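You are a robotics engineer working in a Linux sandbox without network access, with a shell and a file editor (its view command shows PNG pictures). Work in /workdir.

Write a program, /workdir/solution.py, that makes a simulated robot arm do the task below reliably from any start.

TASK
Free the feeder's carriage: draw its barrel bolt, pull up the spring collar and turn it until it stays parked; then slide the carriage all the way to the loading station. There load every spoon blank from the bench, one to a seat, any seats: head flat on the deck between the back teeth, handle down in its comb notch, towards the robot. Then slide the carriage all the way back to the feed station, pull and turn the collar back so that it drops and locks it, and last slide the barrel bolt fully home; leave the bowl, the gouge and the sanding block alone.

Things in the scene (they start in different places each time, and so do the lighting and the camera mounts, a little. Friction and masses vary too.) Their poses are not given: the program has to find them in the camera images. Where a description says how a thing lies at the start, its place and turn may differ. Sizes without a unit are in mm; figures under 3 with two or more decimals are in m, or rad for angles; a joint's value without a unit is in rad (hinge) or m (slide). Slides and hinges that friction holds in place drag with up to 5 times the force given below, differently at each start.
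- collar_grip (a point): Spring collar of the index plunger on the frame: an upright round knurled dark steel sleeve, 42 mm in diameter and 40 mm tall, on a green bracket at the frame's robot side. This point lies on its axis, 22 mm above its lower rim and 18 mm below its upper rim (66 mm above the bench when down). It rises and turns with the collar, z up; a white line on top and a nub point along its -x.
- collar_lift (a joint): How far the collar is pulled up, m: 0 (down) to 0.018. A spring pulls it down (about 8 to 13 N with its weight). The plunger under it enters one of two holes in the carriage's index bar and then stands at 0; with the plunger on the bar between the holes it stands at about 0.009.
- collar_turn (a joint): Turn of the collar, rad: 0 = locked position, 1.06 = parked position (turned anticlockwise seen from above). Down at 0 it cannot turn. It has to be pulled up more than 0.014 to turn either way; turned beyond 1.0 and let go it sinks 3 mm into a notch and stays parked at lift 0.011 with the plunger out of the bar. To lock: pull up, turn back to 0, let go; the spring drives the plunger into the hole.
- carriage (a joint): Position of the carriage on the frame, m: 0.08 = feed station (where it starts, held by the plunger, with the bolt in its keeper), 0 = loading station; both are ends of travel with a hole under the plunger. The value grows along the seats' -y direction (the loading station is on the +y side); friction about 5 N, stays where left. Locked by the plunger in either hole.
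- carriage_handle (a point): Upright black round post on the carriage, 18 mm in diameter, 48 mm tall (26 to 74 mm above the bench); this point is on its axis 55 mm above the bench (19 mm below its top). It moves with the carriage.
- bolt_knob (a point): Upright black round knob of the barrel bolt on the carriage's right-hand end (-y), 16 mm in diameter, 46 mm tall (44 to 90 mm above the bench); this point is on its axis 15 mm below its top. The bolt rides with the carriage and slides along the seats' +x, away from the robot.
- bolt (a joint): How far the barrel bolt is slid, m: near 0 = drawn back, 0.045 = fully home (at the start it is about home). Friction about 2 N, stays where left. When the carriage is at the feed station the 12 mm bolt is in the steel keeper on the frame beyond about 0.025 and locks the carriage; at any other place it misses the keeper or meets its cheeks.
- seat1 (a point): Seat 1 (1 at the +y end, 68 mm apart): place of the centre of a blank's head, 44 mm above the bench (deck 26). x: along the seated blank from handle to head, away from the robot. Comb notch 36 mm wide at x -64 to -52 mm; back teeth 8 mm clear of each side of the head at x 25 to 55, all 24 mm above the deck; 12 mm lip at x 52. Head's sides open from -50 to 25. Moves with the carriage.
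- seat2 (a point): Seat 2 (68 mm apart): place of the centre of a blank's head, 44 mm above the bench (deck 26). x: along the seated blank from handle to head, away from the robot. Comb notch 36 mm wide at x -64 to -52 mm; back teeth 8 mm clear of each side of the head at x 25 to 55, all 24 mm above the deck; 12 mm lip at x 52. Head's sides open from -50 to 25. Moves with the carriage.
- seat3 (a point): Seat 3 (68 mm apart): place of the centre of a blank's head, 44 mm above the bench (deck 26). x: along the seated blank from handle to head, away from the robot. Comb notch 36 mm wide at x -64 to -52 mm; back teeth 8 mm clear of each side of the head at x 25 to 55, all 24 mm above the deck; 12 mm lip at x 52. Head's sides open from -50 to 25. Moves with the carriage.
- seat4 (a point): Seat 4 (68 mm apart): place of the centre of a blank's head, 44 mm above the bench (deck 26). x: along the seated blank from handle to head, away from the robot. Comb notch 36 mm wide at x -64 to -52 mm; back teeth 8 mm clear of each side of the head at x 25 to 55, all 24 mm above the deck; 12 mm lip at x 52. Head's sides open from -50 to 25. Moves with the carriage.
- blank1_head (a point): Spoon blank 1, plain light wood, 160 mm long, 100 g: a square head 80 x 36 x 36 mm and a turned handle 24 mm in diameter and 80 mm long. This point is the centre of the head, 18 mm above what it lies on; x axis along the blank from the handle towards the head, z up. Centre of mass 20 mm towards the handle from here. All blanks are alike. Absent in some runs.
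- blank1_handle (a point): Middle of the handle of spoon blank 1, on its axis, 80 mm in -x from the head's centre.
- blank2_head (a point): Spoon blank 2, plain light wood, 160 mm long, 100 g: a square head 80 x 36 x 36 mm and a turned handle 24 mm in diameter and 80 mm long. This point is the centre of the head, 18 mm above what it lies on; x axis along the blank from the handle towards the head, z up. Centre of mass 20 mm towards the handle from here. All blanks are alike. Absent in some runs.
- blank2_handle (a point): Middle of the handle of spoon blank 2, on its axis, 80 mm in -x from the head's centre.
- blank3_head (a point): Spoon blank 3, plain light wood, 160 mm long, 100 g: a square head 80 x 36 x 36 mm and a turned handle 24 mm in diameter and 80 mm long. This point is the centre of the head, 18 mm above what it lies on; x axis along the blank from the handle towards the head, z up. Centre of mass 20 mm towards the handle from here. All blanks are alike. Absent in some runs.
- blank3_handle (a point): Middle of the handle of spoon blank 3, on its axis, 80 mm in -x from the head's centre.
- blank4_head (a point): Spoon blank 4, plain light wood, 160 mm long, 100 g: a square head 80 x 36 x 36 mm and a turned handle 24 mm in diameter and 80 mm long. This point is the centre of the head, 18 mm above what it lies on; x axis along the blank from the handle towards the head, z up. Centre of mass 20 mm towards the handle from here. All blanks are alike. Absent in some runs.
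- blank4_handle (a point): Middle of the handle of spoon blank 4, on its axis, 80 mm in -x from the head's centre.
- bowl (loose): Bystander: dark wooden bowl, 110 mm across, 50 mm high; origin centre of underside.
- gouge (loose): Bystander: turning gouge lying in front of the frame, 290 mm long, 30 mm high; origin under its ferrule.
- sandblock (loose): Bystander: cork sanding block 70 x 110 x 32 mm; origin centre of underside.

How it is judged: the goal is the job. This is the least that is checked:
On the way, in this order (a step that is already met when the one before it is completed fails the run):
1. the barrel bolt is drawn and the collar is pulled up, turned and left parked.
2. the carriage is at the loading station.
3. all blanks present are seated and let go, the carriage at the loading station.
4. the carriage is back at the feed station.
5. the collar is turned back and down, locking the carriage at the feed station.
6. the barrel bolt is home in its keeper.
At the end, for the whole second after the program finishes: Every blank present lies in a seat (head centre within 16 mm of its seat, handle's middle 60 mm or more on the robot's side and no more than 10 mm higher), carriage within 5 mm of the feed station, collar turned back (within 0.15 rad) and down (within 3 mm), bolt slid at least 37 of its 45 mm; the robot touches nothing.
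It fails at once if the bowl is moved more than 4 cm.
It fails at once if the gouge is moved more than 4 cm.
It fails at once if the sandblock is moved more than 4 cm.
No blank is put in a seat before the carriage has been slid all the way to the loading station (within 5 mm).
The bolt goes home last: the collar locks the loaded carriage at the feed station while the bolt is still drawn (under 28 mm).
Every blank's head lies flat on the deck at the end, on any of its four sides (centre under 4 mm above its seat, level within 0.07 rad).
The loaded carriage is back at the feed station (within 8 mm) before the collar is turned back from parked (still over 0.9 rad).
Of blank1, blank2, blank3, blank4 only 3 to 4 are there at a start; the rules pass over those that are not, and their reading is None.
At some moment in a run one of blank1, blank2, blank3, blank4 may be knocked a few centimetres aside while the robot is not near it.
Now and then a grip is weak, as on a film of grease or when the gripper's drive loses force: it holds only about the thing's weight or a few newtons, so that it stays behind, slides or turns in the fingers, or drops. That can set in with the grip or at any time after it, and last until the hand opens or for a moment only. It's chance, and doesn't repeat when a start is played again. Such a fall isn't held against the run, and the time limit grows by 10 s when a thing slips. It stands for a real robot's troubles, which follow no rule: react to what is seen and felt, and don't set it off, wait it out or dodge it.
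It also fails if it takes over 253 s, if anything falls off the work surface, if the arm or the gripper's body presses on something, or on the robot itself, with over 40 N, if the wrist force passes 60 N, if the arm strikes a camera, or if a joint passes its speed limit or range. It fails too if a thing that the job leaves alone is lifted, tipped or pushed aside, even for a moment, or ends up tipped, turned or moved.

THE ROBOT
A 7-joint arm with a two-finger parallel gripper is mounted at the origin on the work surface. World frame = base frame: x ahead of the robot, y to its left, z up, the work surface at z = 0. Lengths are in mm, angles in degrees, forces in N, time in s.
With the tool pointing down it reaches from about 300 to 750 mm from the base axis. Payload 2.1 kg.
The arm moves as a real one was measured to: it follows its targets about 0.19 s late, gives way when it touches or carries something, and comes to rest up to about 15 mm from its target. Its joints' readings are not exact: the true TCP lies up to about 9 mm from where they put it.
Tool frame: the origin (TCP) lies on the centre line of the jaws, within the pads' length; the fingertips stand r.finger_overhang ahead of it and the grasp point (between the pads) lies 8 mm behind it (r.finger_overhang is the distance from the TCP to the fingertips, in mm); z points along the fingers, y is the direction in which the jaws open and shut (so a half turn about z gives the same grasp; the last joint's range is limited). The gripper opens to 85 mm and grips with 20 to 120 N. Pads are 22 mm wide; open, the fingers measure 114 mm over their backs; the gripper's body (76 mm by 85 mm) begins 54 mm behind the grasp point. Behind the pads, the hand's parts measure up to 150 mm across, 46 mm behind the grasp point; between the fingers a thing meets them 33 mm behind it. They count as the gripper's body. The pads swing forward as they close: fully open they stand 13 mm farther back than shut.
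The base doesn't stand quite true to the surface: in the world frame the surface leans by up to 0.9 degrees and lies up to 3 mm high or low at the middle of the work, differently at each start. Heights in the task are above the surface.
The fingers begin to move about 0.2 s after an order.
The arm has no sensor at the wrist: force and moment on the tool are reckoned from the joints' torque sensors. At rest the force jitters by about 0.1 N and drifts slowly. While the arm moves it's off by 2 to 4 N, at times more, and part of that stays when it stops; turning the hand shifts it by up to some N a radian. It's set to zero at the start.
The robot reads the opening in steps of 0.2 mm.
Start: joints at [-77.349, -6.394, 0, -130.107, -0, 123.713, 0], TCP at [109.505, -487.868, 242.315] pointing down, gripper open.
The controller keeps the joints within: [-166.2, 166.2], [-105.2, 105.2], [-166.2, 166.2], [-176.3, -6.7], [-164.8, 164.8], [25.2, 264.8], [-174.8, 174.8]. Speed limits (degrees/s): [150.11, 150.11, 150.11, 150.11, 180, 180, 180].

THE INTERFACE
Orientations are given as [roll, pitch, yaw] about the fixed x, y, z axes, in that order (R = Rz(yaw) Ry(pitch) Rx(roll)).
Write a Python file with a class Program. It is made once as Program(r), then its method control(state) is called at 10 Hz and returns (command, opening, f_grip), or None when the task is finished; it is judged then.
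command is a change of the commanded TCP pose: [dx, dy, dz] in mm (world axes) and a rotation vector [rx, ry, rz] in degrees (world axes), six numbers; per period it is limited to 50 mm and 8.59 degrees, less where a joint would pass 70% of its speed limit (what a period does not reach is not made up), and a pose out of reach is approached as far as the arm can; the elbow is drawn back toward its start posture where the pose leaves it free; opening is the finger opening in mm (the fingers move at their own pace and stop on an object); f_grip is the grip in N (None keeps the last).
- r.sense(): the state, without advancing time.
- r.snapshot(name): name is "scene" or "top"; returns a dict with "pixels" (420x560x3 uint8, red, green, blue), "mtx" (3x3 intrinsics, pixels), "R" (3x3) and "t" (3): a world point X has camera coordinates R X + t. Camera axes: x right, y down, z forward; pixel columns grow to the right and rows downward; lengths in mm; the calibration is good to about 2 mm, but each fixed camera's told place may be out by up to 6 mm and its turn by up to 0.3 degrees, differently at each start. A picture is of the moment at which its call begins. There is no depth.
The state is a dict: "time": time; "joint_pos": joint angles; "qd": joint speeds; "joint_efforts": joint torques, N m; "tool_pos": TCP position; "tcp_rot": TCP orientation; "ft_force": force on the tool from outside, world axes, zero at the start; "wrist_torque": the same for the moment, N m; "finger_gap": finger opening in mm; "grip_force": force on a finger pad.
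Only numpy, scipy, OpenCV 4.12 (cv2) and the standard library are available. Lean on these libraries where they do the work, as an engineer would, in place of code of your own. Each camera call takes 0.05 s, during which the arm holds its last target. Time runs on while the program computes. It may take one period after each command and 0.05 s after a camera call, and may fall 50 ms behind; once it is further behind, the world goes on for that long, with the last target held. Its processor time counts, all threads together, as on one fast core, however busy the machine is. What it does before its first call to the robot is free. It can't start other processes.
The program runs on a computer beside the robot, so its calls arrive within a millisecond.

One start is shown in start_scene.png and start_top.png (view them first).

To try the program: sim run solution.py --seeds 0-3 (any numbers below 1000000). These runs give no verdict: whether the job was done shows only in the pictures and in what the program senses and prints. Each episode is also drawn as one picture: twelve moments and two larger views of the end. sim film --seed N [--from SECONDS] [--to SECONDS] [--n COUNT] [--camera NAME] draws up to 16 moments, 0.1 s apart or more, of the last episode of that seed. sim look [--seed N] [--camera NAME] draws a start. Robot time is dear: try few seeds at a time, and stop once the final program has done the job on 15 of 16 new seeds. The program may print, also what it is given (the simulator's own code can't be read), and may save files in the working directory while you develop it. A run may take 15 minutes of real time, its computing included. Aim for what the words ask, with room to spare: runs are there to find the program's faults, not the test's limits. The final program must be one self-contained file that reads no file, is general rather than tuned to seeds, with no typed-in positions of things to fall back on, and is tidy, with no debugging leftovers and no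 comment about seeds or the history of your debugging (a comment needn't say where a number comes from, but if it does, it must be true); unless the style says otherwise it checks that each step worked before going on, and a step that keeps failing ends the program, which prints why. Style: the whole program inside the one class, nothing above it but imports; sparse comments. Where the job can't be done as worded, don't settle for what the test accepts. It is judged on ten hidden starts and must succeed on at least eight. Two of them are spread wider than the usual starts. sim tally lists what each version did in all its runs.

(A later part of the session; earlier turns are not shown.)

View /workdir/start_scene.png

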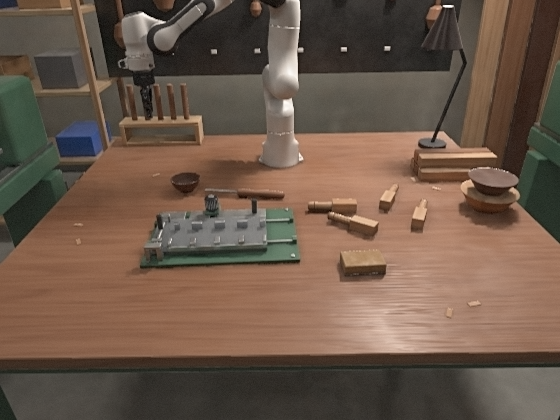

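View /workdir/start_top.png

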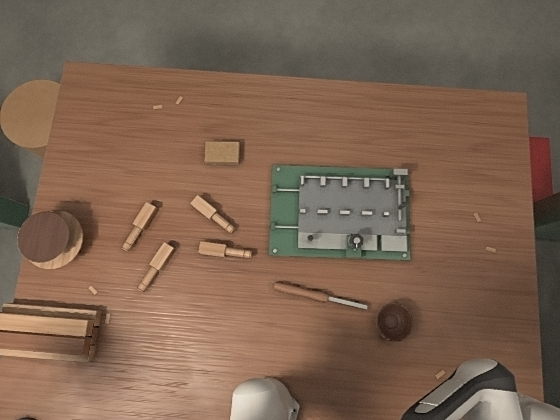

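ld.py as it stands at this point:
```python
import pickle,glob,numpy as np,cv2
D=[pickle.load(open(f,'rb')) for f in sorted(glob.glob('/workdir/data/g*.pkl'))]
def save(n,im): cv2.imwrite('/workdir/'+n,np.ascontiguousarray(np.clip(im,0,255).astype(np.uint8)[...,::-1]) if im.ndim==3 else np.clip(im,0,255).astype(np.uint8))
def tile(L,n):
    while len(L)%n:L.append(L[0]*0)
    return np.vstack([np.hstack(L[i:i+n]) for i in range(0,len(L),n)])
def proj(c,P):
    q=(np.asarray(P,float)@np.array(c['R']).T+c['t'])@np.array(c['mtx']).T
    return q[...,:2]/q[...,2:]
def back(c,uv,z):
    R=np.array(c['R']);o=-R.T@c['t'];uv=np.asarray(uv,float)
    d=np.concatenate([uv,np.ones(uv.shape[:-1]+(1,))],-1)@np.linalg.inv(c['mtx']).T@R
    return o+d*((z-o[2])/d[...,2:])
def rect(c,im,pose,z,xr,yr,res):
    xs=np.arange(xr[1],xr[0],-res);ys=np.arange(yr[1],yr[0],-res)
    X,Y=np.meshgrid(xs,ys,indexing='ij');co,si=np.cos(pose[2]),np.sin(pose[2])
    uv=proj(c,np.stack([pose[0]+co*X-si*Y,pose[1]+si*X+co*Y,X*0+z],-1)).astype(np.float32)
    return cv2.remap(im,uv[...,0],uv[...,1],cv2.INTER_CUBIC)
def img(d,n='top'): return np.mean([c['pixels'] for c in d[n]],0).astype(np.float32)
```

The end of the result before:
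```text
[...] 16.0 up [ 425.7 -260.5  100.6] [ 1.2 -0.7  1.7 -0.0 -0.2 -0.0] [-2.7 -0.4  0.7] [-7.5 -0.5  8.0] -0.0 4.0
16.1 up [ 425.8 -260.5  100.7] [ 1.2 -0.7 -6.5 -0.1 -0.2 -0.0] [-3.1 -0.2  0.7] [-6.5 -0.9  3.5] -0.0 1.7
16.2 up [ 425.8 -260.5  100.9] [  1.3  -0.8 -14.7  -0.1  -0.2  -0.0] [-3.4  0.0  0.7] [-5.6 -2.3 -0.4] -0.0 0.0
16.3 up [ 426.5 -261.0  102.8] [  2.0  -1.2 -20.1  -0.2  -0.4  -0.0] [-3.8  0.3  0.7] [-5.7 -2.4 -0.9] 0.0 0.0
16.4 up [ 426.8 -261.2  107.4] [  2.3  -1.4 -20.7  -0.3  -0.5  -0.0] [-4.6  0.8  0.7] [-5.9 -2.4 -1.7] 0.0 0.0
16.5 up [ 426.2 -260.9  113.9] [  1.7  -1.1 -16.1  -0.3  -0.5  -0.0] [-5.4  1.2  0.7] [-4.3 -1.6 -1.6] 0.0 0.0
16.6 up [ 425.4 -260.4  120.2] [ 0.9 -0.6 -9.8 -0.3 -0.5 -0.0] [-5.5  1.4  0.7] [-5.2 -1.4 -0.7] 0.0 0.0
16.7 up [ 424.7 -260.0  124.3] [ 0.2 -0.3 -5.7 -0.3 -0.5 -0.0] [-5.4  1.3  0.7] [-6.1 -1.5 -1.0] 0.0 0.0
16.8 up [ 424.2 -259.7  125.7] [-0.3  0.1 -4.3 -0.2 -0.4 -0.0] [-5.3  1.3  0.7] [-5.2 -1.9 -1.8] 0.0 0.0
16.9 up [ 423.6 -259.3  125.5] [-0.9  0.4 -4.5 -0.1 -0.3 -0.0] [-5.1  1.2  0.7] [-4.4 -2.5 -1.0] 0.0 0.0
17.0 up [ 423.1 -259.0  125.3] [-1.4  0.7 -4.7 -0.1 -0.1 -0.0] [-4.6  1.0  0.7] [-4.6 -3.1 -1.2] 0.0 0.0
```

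```bash
cd /workdir; cat > m3.py <<'E'
from ld import *
L=[];M=[]
for i in (0,4,5,8,11,15,20,21,22,25,30,35):
    d=D[i];im=rect(d['top'][0],img(d),(0,0,0),25,(230,850),(-80,620),2)
    r,g,b=im[...,0],im[...,1],im[...,2]
    h=(g-b)/np.maximum(r-b,8)
    print(i,np.median(h),np.median(im,(0,1)))
    h=(h-np.median(h))*500+80
    L.append(im);L.append(np.dstack([h]*3))
save('a.png',tile(L,6))
E
python3 m3.py
```

View /workdir/a.png

```text
0 0.37800252 [161.37383 117.78565  90.34396]
4 0.4125471 [147.2844   115.452545  92.978806]
5 0.3974793 [140.0123   103.450195  79.07684 ]
8 0.37717867 [141.48846 108.88103  88.23386]
11 0.4257377 [140.66486 102.55005  74.0926 ]
15 0.3971158 [135.85596  102.41945   79.589226]
20 0.3596959 [130.23642  96.4339   76.68643]
21 0.39583376 [139.88216 106.84683  83.50815]
22 0.35217312 [153.19968 115.06149  94.25913]
25 0.40373492 [135.08786  103.55683   81.336655]
30 0.37631157 [132.78305  95.19447  71.7849 ]
35 0.39825392 [141.83795  104.535904  80.310394]
```

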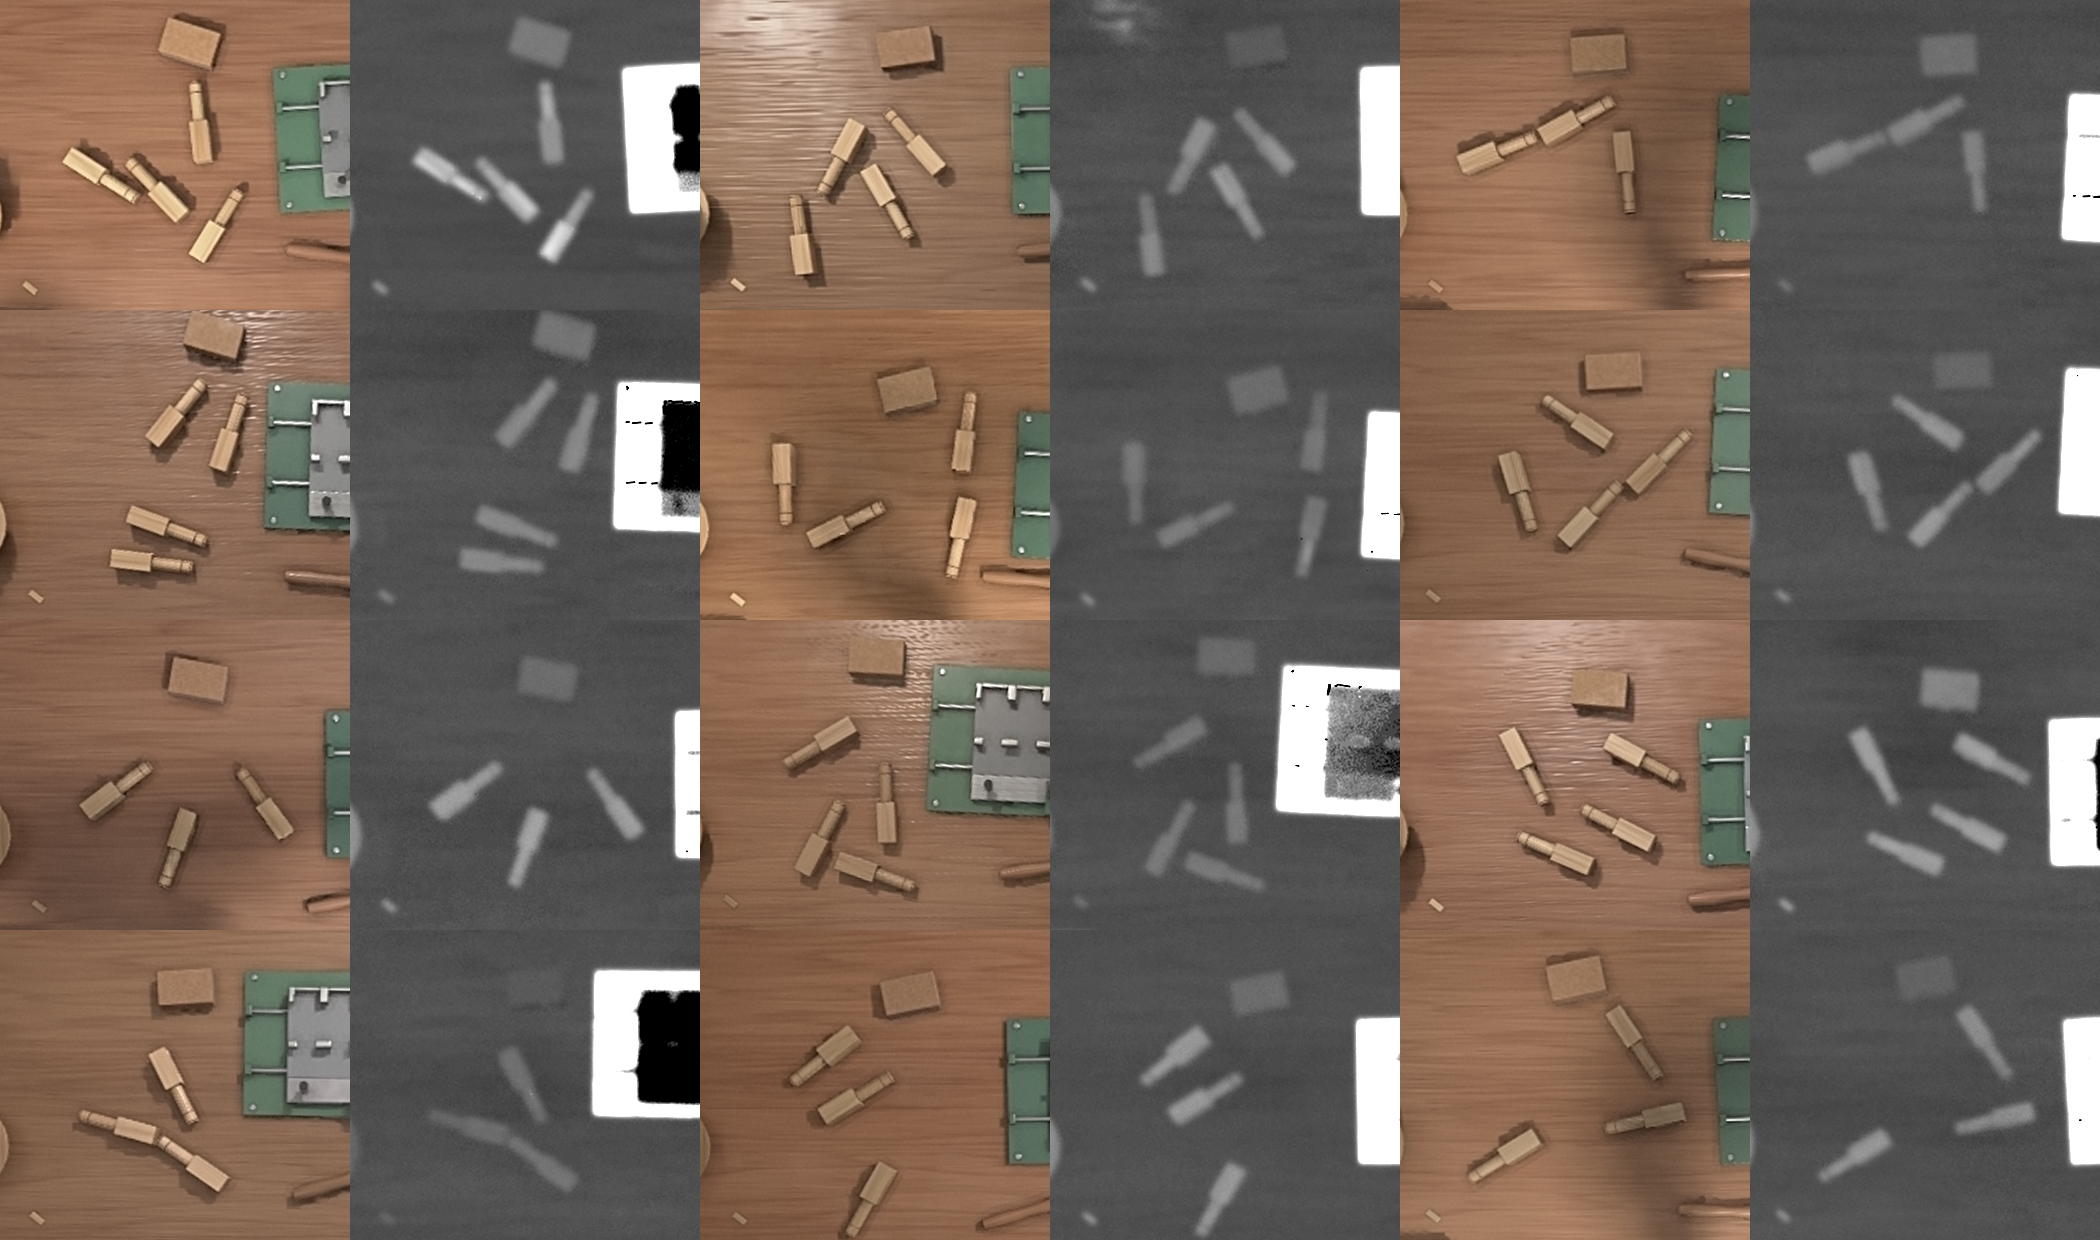

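```bash
cd /workdir; cat > head.txt <<'E'
import itertools

import cv2
import numpy as np
from scipy.ndimage import map_coordinates
from scipy.optimize import least_squares
from scipy.spatial.transform import Rotation


class Program:
    """Unlock the feeder, load the spoon blanks, lock it again. Units: mm, degrees, N, s."""

    # Feeder frame: origin at the centre of the green plate, axes as the seats'.
    # Carriage parts are given at the feed station, the knob with the bolt home.
    PLATE = (-147.5, 147.5, -221, 221)
    DECK = (-122, 105, -201, 135)
    COLLAR, POST, KNOB = (-102.5, -39), (-97.5, 96.5), (12, -179)
    SEAT_X, SEAT_Y = 47.5, (-111, -43, 25, 93)
    DECK_Z, CAP_Z = 26, 88
    TRAVEL, THROW, PARK_TURN = 80, 45, 61
E
cat > vis.txt <<'E'
    # ------------------------------------------------------------------ geometry

    @staticmethod
    def wrap(angle):
        return (angle + 180) % 360 - 180

    @staticmethod
    def place(pose, pts):
        """Points of the frame with planar pose (x, y, yaw), in its parent's frame."""
        out = np.array(pts, float)
        c, s = np.cos(np.radians(pose[2])), np.sin(np.radians(pose[2]))
        out[..., :2] = out[..., :2] @ np.array([[c, s], [-s, c]]) + pose[:2]
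        return out

    @classmethod
    def local(cls, pose, pts):
        out = np.array(pts, float)
        out[..., :2] -= pose[:2]
        return cls.place((0, 0, -pose[2]), out)

    @staticmethod
    def grid(*axes):
        return np.stack(np.meshgrid(*axes, indexing="ij"), -1).astype(float)

    @staticmethod
    def corners(*axes):
        return np.array(list(itertools.product(*axes)), float)

    @classmethod
    def blank_parts(cls, b):
        """Head, its top and the handle of a blank b = (x, y, yaw, z, pitch) as point sets."""
        ring = [(x, 12 * np.cos(a), 12 * np.sin(a)) for x in (-120, -40) for a in np.arange(12) * np.pi / 6]
        parts = (cls.corners((-40, 40), (-18, 18), (-18, 18)), cls.corners((-40, 40), (-18, 18), (18,)), ring)
        turn = Rotation.from_euler("yz", [b[4], b[2]], degrees=True)
        return [turn.apply(p) + [b[0], b[1], b[3]] for p in parts]

    # -------------------------------------------------------------------- vision

    def shoot(self, name):
        shots = [self.r.snapshot(name) for _ in range(2)]
        cam = shots[0]
        rgb = np.mean([s["pixels"] for s in shots], 0, dtype=np.float32)
        return {"rgb": rgb, "P": np.asarray(cam["mtx"]) @ np.c_[cam["R"], cam["t"]]}

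    @staticmethod
    def project(view, pts):
        q = np.asarray(pts) @ view["P"][:, :3].T + view["P"][:, 3]
        return q[..., :2] / q[..., 2:]

    def sample(self, view, image, pts):
        uv = self.project(view, pts)
        return map_coordinates(image, [uv[..., 1], uv[..., 0]], order=1, mode="nearest")

    def draw(self, view, pts, window, blur=1.3):
        """Soft silhouette of a convex body in a window (u, v, width, height) of the picture."""
        u, v, w, h = window
        uv = (self.project(view, pts) - [u, v]) * 3 + 1
        fine = np.zeros((3 * h, 3 * w), np.uint8)
        cv2.fillConvexPoly(fine, cv2.convexHull(np.int32(np.round(uv * 16))), 255, cv2.LINE_AA, 4)
        return cv2.GaussianBlur(cv2.resize(np.float32(fine) / 255, (w, h), interpolation=cv2.INTER_AREA), (0, 0), blur)

    def fit(self, shots, parts, guess, margin=6):
        """Pose at which the silhouettes of parts(pose) best explain the (view, image, weight) shots.
        Returns it, the share of the variance explained and the mean level inside the silhouette."""
        guess = np.array(guess, float)
        crops = []
        for view, image, weight in shots:
            uv = self.project(view, np.vstack(parts(guess)))
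            size = np.array(image.shape[::-1])
            u, v = np.clip(uv.min(0) - margin, 0, size - 8).astype(int)
            w, h = np.clip(uv.max(0) + margin + 1, (u + 8, v + 8), size).astype(int) - (u, v)
            window = (u, v, w, h)
            near = sum(self.draw(view, p, window, margin / 2) for p in parts(guess)) > 0.02
            wt = (weight[v:v + h, u:u + w] * near).ravel()
            crops.append((view, window, image[v:v + h, u:u + w].ravel() * wt, wt))

        def residual(pose):
            out, bodies = [], parts(pose)
            for view, window, seen, wt in crops:
                basis = np.stack([wt] + [self.draw(view, p, window).ravel() * wt for p in bodies], 1)
                out.append(basis @ np.linalg.lstsq(basis, seen, rcond=1e-3)[0] - seen)
            return np.concatenate(out)

        def jacobian(pose):
            return np.stack([residual(pose + d) - residual(pose - d) for d in np.eye(len(pose)) * 0.5], 1)

        best = least_squares(residual, guess, jacobian, max_nfev=8, ftol=3e-3, x_scale=5 / np.maximum(abs(guess), 5) ** 0)
        spread = sum(np.sum((seen - wt * (seen @ wt) / (wt @ wt + 1e-9)) ** 2) for _, _, seen, wt in crops)
        return best.x, 1 - 2 * best.cost / (spread + 1e-9)

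    @staticmethod
    def search(plan, shape, cell, reach, angles):
        """Best correlation and its angle, at each cell of a plan view, of shape(x, y) -> (value, used)."""
        n = int(reach / cell)
        cells = Program.grid(*[np.arange(-n, n + 1) * cell] * 2)
        padded = cv2.copyMakeBorder(np.float32(plan), n, n, n, n, cv2.BORDER_CONSTANT, value=0)
        scores = []
        for angle in angles:
            value, used = shape(*np.moveaxis(Program.local((0, 0, angle), cells), -1, 0))
            inside, outside = value & used, ~value & used
            kernel = np.float32(inside / inside.sum() - outside / outside.sum())
            scores.append(cv2.matchTemplate(padded, kernel, cv2.TM_CCORR))
        return np.max(scores, 0), np.asarray(angles)[np.argmax(scores, 0)]

    def find_feeder(self, view):
        r, g, b = cv2.split(view["rgb"])
        green = (g - r) / (r + g + b + 10)
        cells = self.grid(np.arange(200, 950, 6), np.arange(-700, 500, 6), [10])[:, :, 0]

        def plate(x, y):
            return (abs(x) < self.PLATE[1]) & (abs(y) < self.PLATE[3]), \
                (abs(abs(x) - self.PLATE[1]) < 30) & (abs(y) < self.PLATE[3] + 30) | \
                (abs(abs(y) - self.PLATE[3]) < 30) & (abs(x) < self.PLATE[1] + 30)

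        score, angle = self.search(self.sample(view, green, cells), plate, 6, 310, np.arange(-24, 25, 3))
        at = np.unravel_index(score.argmax(), score.shape)
        bodies = (self.corners(self.PLATE[:2], self.PLATE[2:], (10,)),
                  self.corners(self.DECK[:2], self.DECK[2:], (14, self.DECK_Z)))
        return self.fit([(view, green, np.ones_like(green))], lambda p: [self.place(p, q) for q in bodies],
                        (*cells[at][:2], angle[at]), 10)

    def wood(self, view):
        """Image that is about 1 on light wood and 0 on bench and feeder, and the trust in each pixel."""
        r, g, b = cv2.split(view["rgb"])
        whole = (0, 0, *r.shape[::-1])
        outline = self.place(self.feeder, self.corners(self.PLATE[:2], self.PLATE[2:], (0, 10)))
        plate = self.draw(view, outline, whole, view["blur"])
        bench = self.grid(np.arange(300, 800, 10), np.arange(-400, 600, 10), [0])
        hue = (g - b) / np.maximum(r - b, 8)
        bench_hue = np.median(self.sample(view, hue, bench))
        warmth = np.median(self.sample(view, r - b, bench))
        on_bench = (g - b - bench_hue * (r - b)) / (0.17 * warmth) * (r - g > 0.15 * warmth)
        on_plate = (r - b) / (1.2 * warmth)
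        trust = np.float32((plate < 0.03) | (plate > 0.97))
        return np.clip(np.where(plate > 0.5, on_plate, on_bench), -0.3, 2) * trust, trust
E
cat > t1.py <<'E'
from ld import *
import time
exec(open('head.txt').read()+'\n'+open('vis.txt').read())
class R:
    def __init__(s,d):s.d=d;s.k=0
    def snapshot(s,n):s.k+=1;return s.d[n][s.k%2]
np.set_printoptions(suppress=True,precision=2)
P=np.load('P.npy');L=[]
for i,d in enumerate(D):
    p=Program();p.r=R(d);v=p.shoot('top');t=time.time();f,q=p.find_feeder(v);p.feeder=f
    print(i,f-[P[i,0],P[i,1],np.degrees(P[i,2])],round(q,2),round(time.time()-t,2))
    v['blur']=2;w,tr=p.wood(v);L.append(w[60:380,40:500]*150+40)
save('a.png',tile(L[20:],4))
E
python3 t1.py
```

View /workdir/a.png

```text
0 [0.46 0.7  0.1 ] 0.96 0.06
1 [ 0.48  0.89 -0.01] 0.96 0.04
2 [0.56 0.88 0.01] 0.95 0.05
3 [ 0.39  0.58 -0.03] 0.94 0.05
4 [ 0.62  0.74 -0.04] 0.95 0.05
5 [ 0.19  0.46 -0.1 ] 0.95 0.05
6 [-0.01  0.72 -0.03] 0.96 0.05
7 [0.08 0.36 0.07] 0.96 0.04
8 [0.81 0.6  0.01] 0.95 0.05
9 [0.74 0.84 0.15] 0.95 0.05
10 [ 0.17  0.8  -0.05] 0.96 0.05
11 [-0.08  0.33 -0.01] 0.95 0.05
12 [ 0.84 -0.23  0.08] 0.94 0.05
13 [0.38 0.77 0.  ] 0.96 0.06
14 [1.   0.28 0.1 ] 0.94 0.05
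15 [ 0.89 -0.6   0.08] 0.93 0.06
16 [0.65 0.16 0.05] 0.96 0.05
17 [ 0.32  0.82 -0.04] 0.94 0.05
18 [ 0.01  0.36 -0.09] 0.95 0.05
19 [ 0.24 -0.69 -0.02] 0.93 0.05
20 [-0.19  0.9  -0.13] 0.93 0.05
21 [1.1  1.24 0.02] 0.94 0.04
22 [0.32 0.96 0.02] 0.96 0.05
23 [0.89 0.76 0.11] 0.92 0.04
24 [0.29 0.77 0.01] 0.93 0.04
25 [ 1.07 -0.17  0.03] 0.94 0.05
26 [0.6  0.38 0.01] 0.95 0.05
27 [0.93 0.45 0.09] 0.95 0.06
28 [0.87 0.32 0.07] 0.95 0.05
29 [0.7  0.89 0.01] 0.96 0.05
30 [ 0.51 -0.29 -0.03] 0.95 0.05
31 [0.12 0.48 0.02] 0.95 0.05
32 [ 0.49  0.8  -0.  ] 0.96 0.05
33 [0.36 0.84 0.05] 0.96 0.05
34 [  0.95 -17.21  -0.11] 0.95 0.05
35 [-0.02  0.7  -0.03] 0.96 0.04
36 [0.73 0.9  0.02] 0.97 0.05
37 [0.41 0.92 0.01] 0.96 0.06
38 [ 0.81  0.16 -0.  ] 0.96 0.05
39 [0.61 0.27 0.06] 0.93 0.05
```

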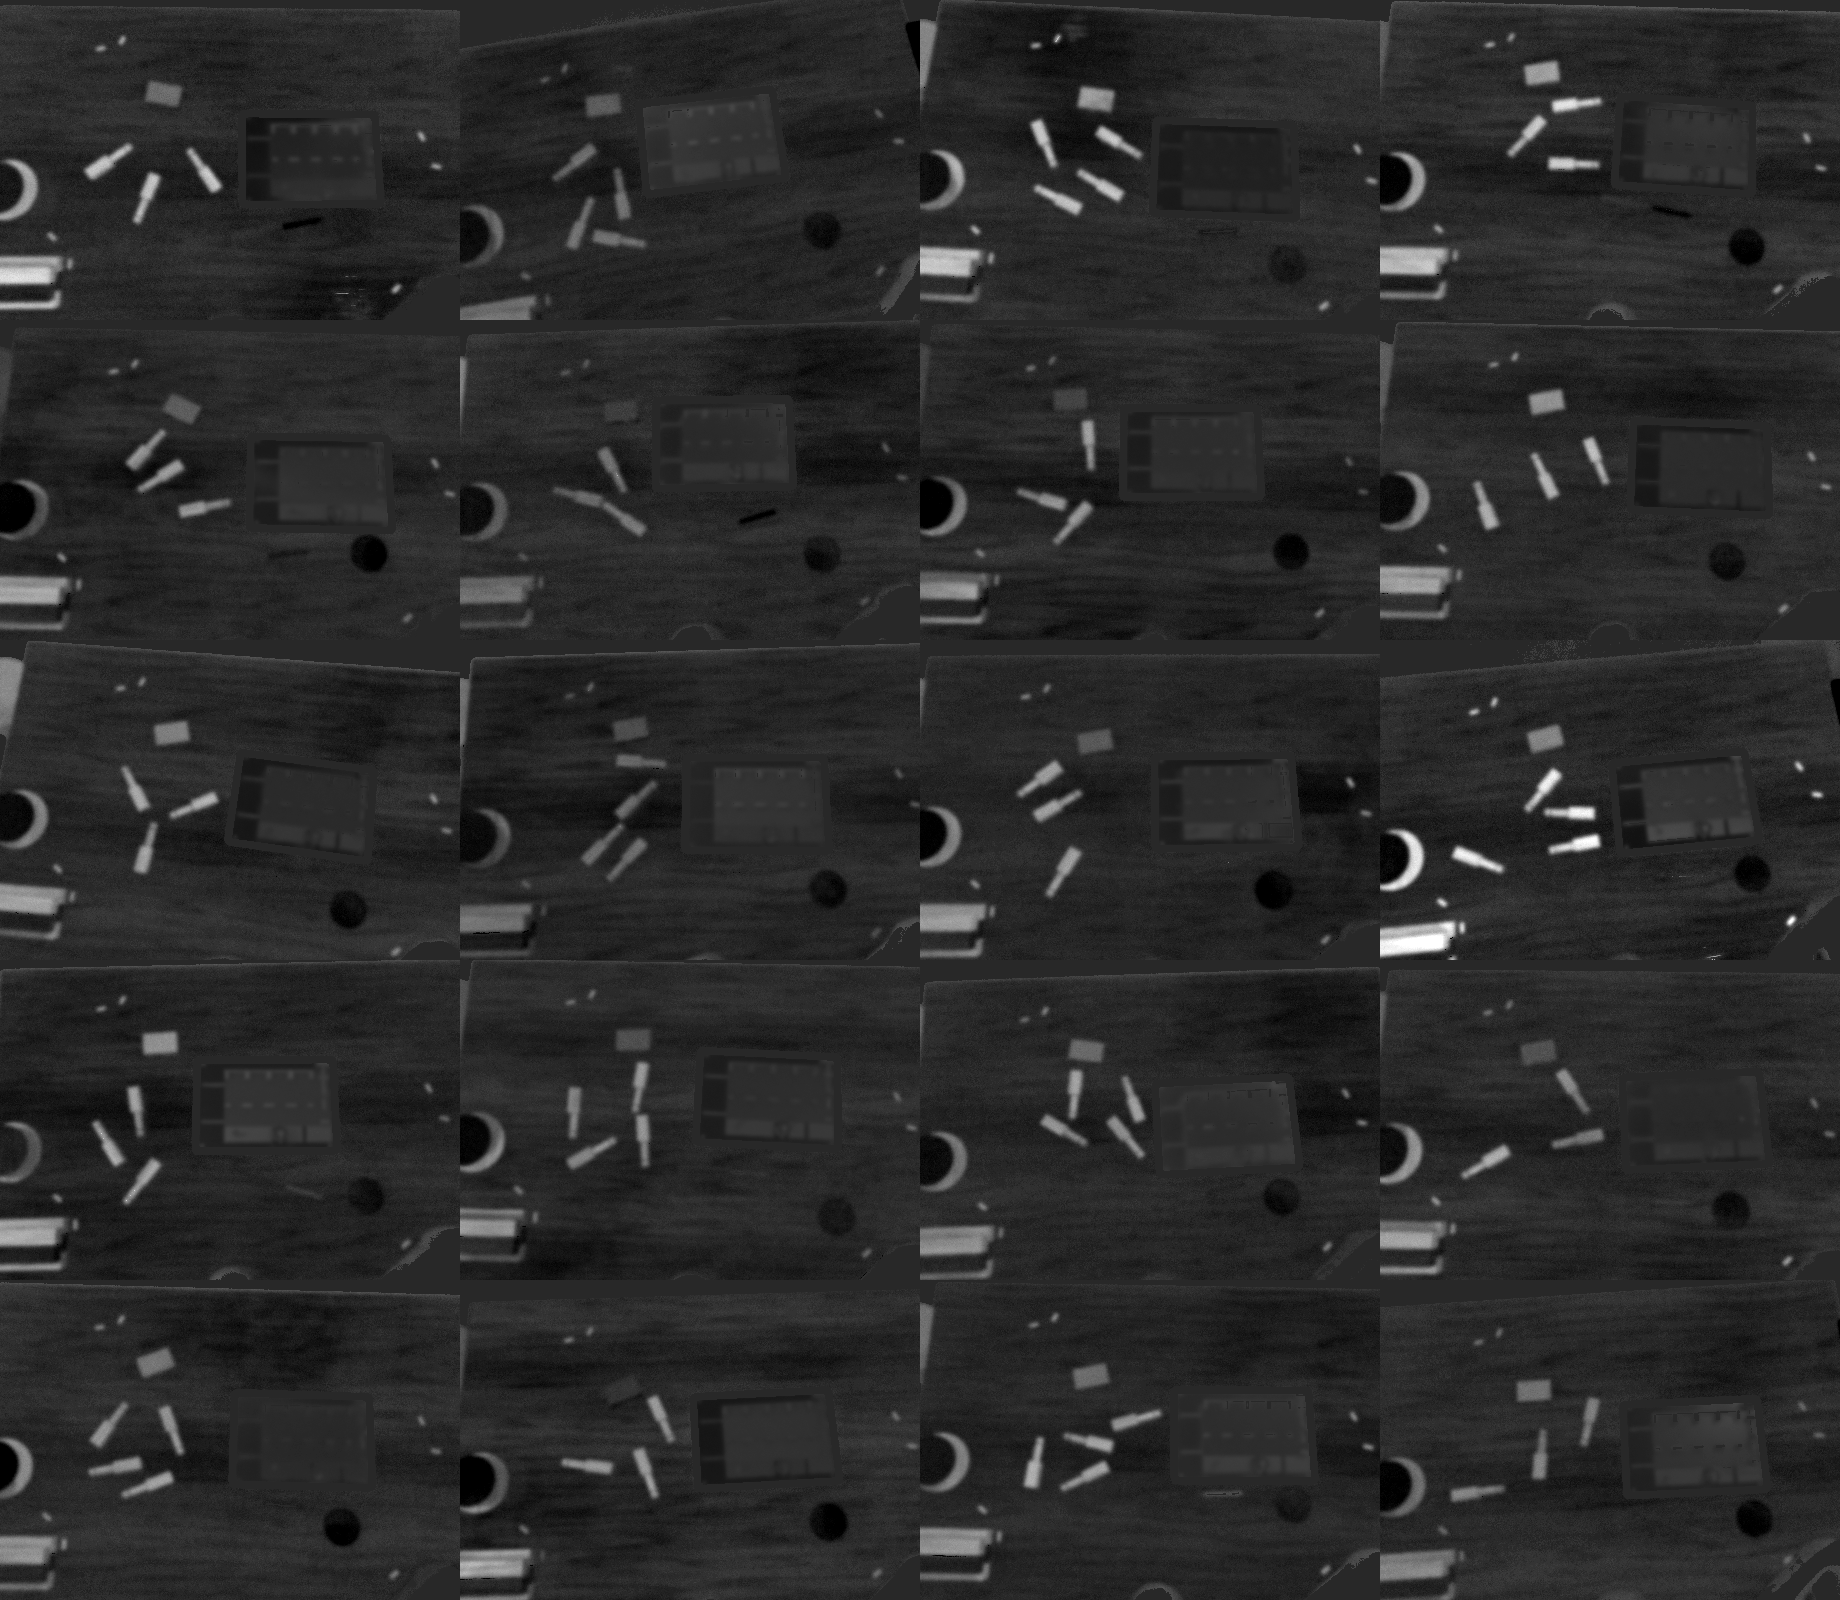

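```bash
cd /workdir; cat > vis.txt <<'E'
    # ------------------------------------------------------------------ geometry

    @staticmethod
    def wrap(angle):
        return (angle + 180) % 360 - 180

    @staticmethod
    def place(pose, pts):
        """Points of the frame with planar pose (x, y, yaw), in its parent's frame."""
        out = np.array(pts, float)
        c, s = np.cos(np.radians(pose[2])), np.sin(np.radians(pose[2]))
        out[..., :2] = out[..., :2] @ np.array([[c, s], [-s, c]]) + pose[:2]
        return out

    @classmethod
    def local(cls, pose, pts):
        out = np.array(pts, float)
        out[..., :2] -= pose[:2]
        return cls.place((0, 0, -pose[2]), out)

    @staticmethod
    def grid(*axes):
        return np.stack(np.meshgrid(*axes, indexing="ij"), -1).reshape(-1, len(axes)).astype(float)

    @classmethod
    def blank_parts(cls, b):
        """Head, top of the head and handle of a blank b = (x, y, yaw, z, pitch) as point sets."""
        ring = [(x, 12 * np.cos(a), 12 * np.sin(a)) for x in (-120, -40) for a in np.arange(12) * np.pi / 6]
        parts = (cls.grid((-40, 40), (-18, 18), (-18, 18)), cls.grid((-40, 40), (-18, 18), (18,)), ring)
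        turn = Rotation.from_euler("yz", [b[4], b[2]], degrees=True)
        return [turn.apply(p) + [b[0], b[1], b[3]] for p in parts]

    @classmethod
    def distance_to_blank(cls, b, pts):
        x, y = cls.local(b, pts)[..., :2].T
        head = np.hypot(np.maximum(abs(x) - 40, 0), np.maximum(abs(y) - 18, 0))
        handle = np.hypot(np.maximum(abs(x + 80) - 40, 0), np.maximum(abs(y) - 12, 0))
        return np.minimum(head, handle)

    # -------------------------------------------------------------------- vision

    def shoot(self, name):
        shots = [self.r.snapshot(name) for _ in range(2)]
        cam = shots[0]
        told = np.asarray(cam["mtx"]) @ np.c_[cam["R"], cam["t"]]
        return {"rgb": np.mean([s["pixels"] for s in shots], 0, dtype=np.float32),
                "P": told @ self.scene_shift if name == "scene" else told}

    @staticmethod
    def project(view, pts):
        q = np.asarray(pts) @ view["P"][:, :3].T + view["P"][:, 3]
        return q[..., :2] / q[..., 2:]

    def sample(self, view, image, pts):
        uv = self.project(view, pts)
        return map_coordinates(image, [uv[..., 1], uv[..., 0]], order=1, mode="nearest")

    def draw(self, view, pts, window=None, blur=1.3):
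        """Soft silhouette of a convex body in a window (u, v, width, height) of the picture."""
        u, v, w, h = window or (0, 0, *view["rgb"].shape[1::-1])
        uv = (self.project(view, pts) - [u, v]) * 3 + 1
        fine = np.zeros((3 * h, 3 * w), np.uint8)
        cv2.fillConvexPoly(fine, cv2.convexHull(np.int32(np.round(uv * 16))), 255, cv2.LINE_AA, 4)
        coarse = cv2.resize(fine, (w, h), interpolation=cv2.INTER_AREA)
        return cv2.GaussianBlur(np.float32(coarse) / 255, (0, 0), blur)

    def fit(self, shots, parts, guess, margin=5):
        """Pose at which the silhouettes of parts(pose) best explain the (view, image, weight)
        shots, and the share of the variance that they explain."""
        guess = np.array(guess, float)
        crops = []
        for view, image, weight in shots:
            uv = self.project(view, np.vstack(parts(guess)))
            size = np.array(image.shape[::-1])
            u, v = np.clip(uv.min(0) - margin, 0, size - 8).astype(int)
            w, h = np.clip(uv.max(0) + margin + 1, (u + 8, v + 8), size).astype(int) - (u, v)
            window = (u, v, w, h)
            near = sum(self.draw(view, p, window, margin / 2) for p in parts(guess)) > 0.02
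            wt = (weight[v:v + h, u:u + w] * near).ravel()
            crops.append((view, window, image[v:v + h, u:u + w].ravel() * wt, wt))

        def residual(step):
            out, bodies = [], parts(guess + step)
            for view, window, seen, wt in crops:
                basis = np.stack([wt] + [self.draw(view, p, window).ravel() * wt for p in bodies], 1)
                out.append(basis @ np.linalg.lstsq(basis, seen, rcond=1e-3)[0] - seen)
            return np.concatenate(out)

        def jacobian(step):
            return np.stack([residual(step + d) - residual(step - d) for d in np.eye(len(step)) / 2], 1)

        best = least_squares(residual, 0 * guess, jacobian, x_scale=6, max_nfev=8, ftol=5e-3)
        spread = sum(np.sum((seen - wt * (seen @ wt) / (wt @ wt + 1e-9)) ** 2) for _, _, seen, wt in crops)
        return guess + best.x, 1 - 2 * best.cost / (spread + 1e-9)

    def plan_view(self, view, image, cell, height):
        axes = np.arange(120, 950, cell), np.arange(-650, 700, cell)
        cells = self.grid(*axes, (0,))
        cells[:, 2] = height(cells)
        cells = cells.reshape(len(axes[0]), len(axes[1]), 3)
        return cells, np.float32(self.sample(view, image, cells))

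    def search(self, plan, cell, reach, angles, shape):
        """Best contrast, and its angle, at each cell between the two regions shape(x, y) marks."""
        n = int(reach / cell)
        pts = self.grid(*[np.arange(-n, n + 1) * cell] * 2)
        scores = []
        for angle in angles:
            inside, around = shape(*self.local((0, 0, angle), pts).T)
            kernel = (inside / inside.sum() - around / around.sum()).reshape(2 * n + 1, -1)
            scores.append(cv2.filter2D(plan, -1, np.float32(kernel), borderType=cv2.BORDER_CONSTANT))
        return np.max(scores, 0), angles[np.argmax(scores, 0)]

    def fit_plate(self, view, guess):
        r, g, b = cv2.split(view["rgb"])
        bodies = (self.grid(self.PLATE[:2], self.PLATE[2:], (2, 10)),
                  self.grid(self.DECK[:2], self.DECK[2:], (14, self.DECK_Z)))
        shot = (view, (g - r) / (r + g + b + 10), np.ones_like(g))
        return self.fit([shot], lambda pose: [self.place(pose, p) for p in bodies], guess, 10)

    def find_feeder(self):
        """Locate the feeder from above, and shift the scene camera so that it agrees."""
        def rim(x, y):
            out = np.maximum(abs(x) - self.PLATE[1], abs(y) - self.PLATE[3])
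            return (out < 0) & (out > -30), (out >= 0) & (out < 30)

        top = self.shoot("top")
        r, g, b = cv2.split(top["rgb"])
        cells, plan = self.plan_view(top, (g - r) / (r + g + b + 10), 6, lambda c: 10)
        score, angle = self.search(plan, 6, 310, np.arange(-30, 31, 3), rim)
        at = np.unravel_index(score.argmax(), score.shape)
        self.feeder, quality = self.fit_plate(top, (*cells[at][:2], angle[at]))
        if quality < 0.7:
            raise RuntimeError("the feeder is not to be seen")
        seen, _ = self.fit_plate(self.shoot("scene"), self.feeder)
        self.scene_shift[:2, 3] = (seen - self.feeder)[:2]

    def wood(self, view):
        """A shot whose image is high on light wood and about 0 on the bench and the feeder."""
        r, g, b = cv2.split(view["rgb"])
        plate = self.draw(view, self.place(self.feeder, self.grid(self.PLATE[:2], self.PLATE[2:], (0, 12))), blur=1.7)
        bench = self.grid(np.arange(300, 800, 10), np.arange(150, 600, 10), (0,))
        hue = np.median(self.sample(view, (g - b) / np.maximum(r - b, 8), bench))
        warmth = np.median(self.sample(view, r - b, bench))
        on_bench = (g - b - hue * (r - b)) / (0.17 * warmth) * (r - g > 0.15 * warmth)
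        on_plate = (r - b) / (1.2 * warmth)
        weight = np.float32((plate < 0.03) | (plate > 0.97))
        return view, np.clip(np.where(plate > 0.5, on_plate, on_bench), -0.3, 2) * weight, weight

    def over_plate(self, pts, margin=0):
        p = self.local(self.feeder, pts)
        return (abs(p[..., 0]) < self.PLATE[1] + margin) & (abs(p[..., 1]) < self.PLATE[3] + margin)

    def without(self, shot, blanks):
        view, image, weight = shot
        for b in blanks:
            weight = weight * (sum(self.draw(view, p) for p in self.blank_parts(b)[::2]) < 0.08)
        return view, image, weight

    def fit_blank(self, shots, b):
        """Refine a blank's pose: in the plane from one view, with height and pitch from two."""
        n = 3 if len(shots) == 1 else 5
        pose, quality = self.fit(shots, lambda p: self.blank_parts(np.r_[p, b[n:]]), b[:n])
        return np.r_[pose, b[n:]], quality

    def find_blanks(self, top):
        def outline(x, y):
            half = np.where(x > 0, 18, 12)
            inside = (abs(x) < 80) & (abs(y) < half)
            return inside, (abs(x) < 92) & (abs(y) < half + 14) & ~inside

        def height(pts):
            return np.where(self.over_plate(pts), self.DECK_Z + 18, 18)

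        cells, plan = self.plan_view(*top[:2], 5, lambda c: height(c) + 6)
        score, angle = self.search(plan, 5, 100, np.arange(0, 360, 8), outline)
        radius = np.hypot(cells[..., 0], cells[..., 1])
        score[(radius < 230) | (radius > 840)] = 0
        rough = []
        while len(rough) < 9 and score.max() > 0.1:
            at = np.unravel_index(score.argmax(), score.shape)
            middle, trials = cells[at], []
            for yaw in (angle[at], angle[at] + 180):
                head = self.place((*middle[:2], yaw), (40, 0))
                trials.append(self.fit_blank([top], np.r_[head, yaw, height(head), 0]))
            b, quality = max(trials, key=lambda t: t[1])
            near = np.linalg.norm(cells[..., :2] - middle[:2], axis=-1) < 25
            along = self.local((*middle[:2], angle[at]), cells)
            score[near | (abs(along[..., 0]) < 110) & (abs(along[..., 1]) < 24)] = 0
            if quality > 0.5:
                rough.append(b)
        out=[]
        for b in rough:
            out.append(self.fit_blank([self.without(top,[o for o in rough if o is not b])],b))
        return out
E
cat > t1.py <<'E'
from ld import *
import time
exec(open('head.txt').read()+'\n'+open('vis.txt').read())
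class R:
    def __init__(s,d):s.d=d;s.k=0
    def snapshot(s,n):s.k+=1;return s.d[n][s.k%2]
np.set_printoptions(suppress=True,precision=1,linewidth=200)
L=[]
for i,d in enumerate(D):
    p=Program();p.r=R(d);p.scene_shift=np.eye(4);p.find_feeder()
    t=time.time();top=p.wood(p.shoot('top'));B=p.find_blanks(top);t=time.time()-t
    sc=p.wood(p.shoot('scene'))
    print(i,p.scene_shift[:2,3],round(t,2),[(round(float(q),2)) for b,q in B])
    for b,q in B:
        if q>.8:
            b2,q2=p.fit_blank([top,sc],b);b3,q3=p.fit_blank([sc],b);print('      ',b,b2-b,round(q2,2),(b3-b)[:3],round(q3,2))
        else: print('   rej',b,q)
    im=cv2.resize(top[0]['rgb'],None,fx=4,fy=4,interpolation=cv2.INTER_CUBIC)
    for b,q in B:
        for P in p.blank_parts(b)[1:]:
            cv2.polylines(im,[cv2.convexHull(np.int32((p.project(top[0],P)*4+1.5)*16))],True,(0,255,255) if q>.8 else (255,0,0),1,cv2.LINE_AA,4)
    L.append(im[560:1240,400:1120])
save('a.png',tile([L[i] for i in (0,5,21,25,29,33)],3))
E
python3 t1.py
```

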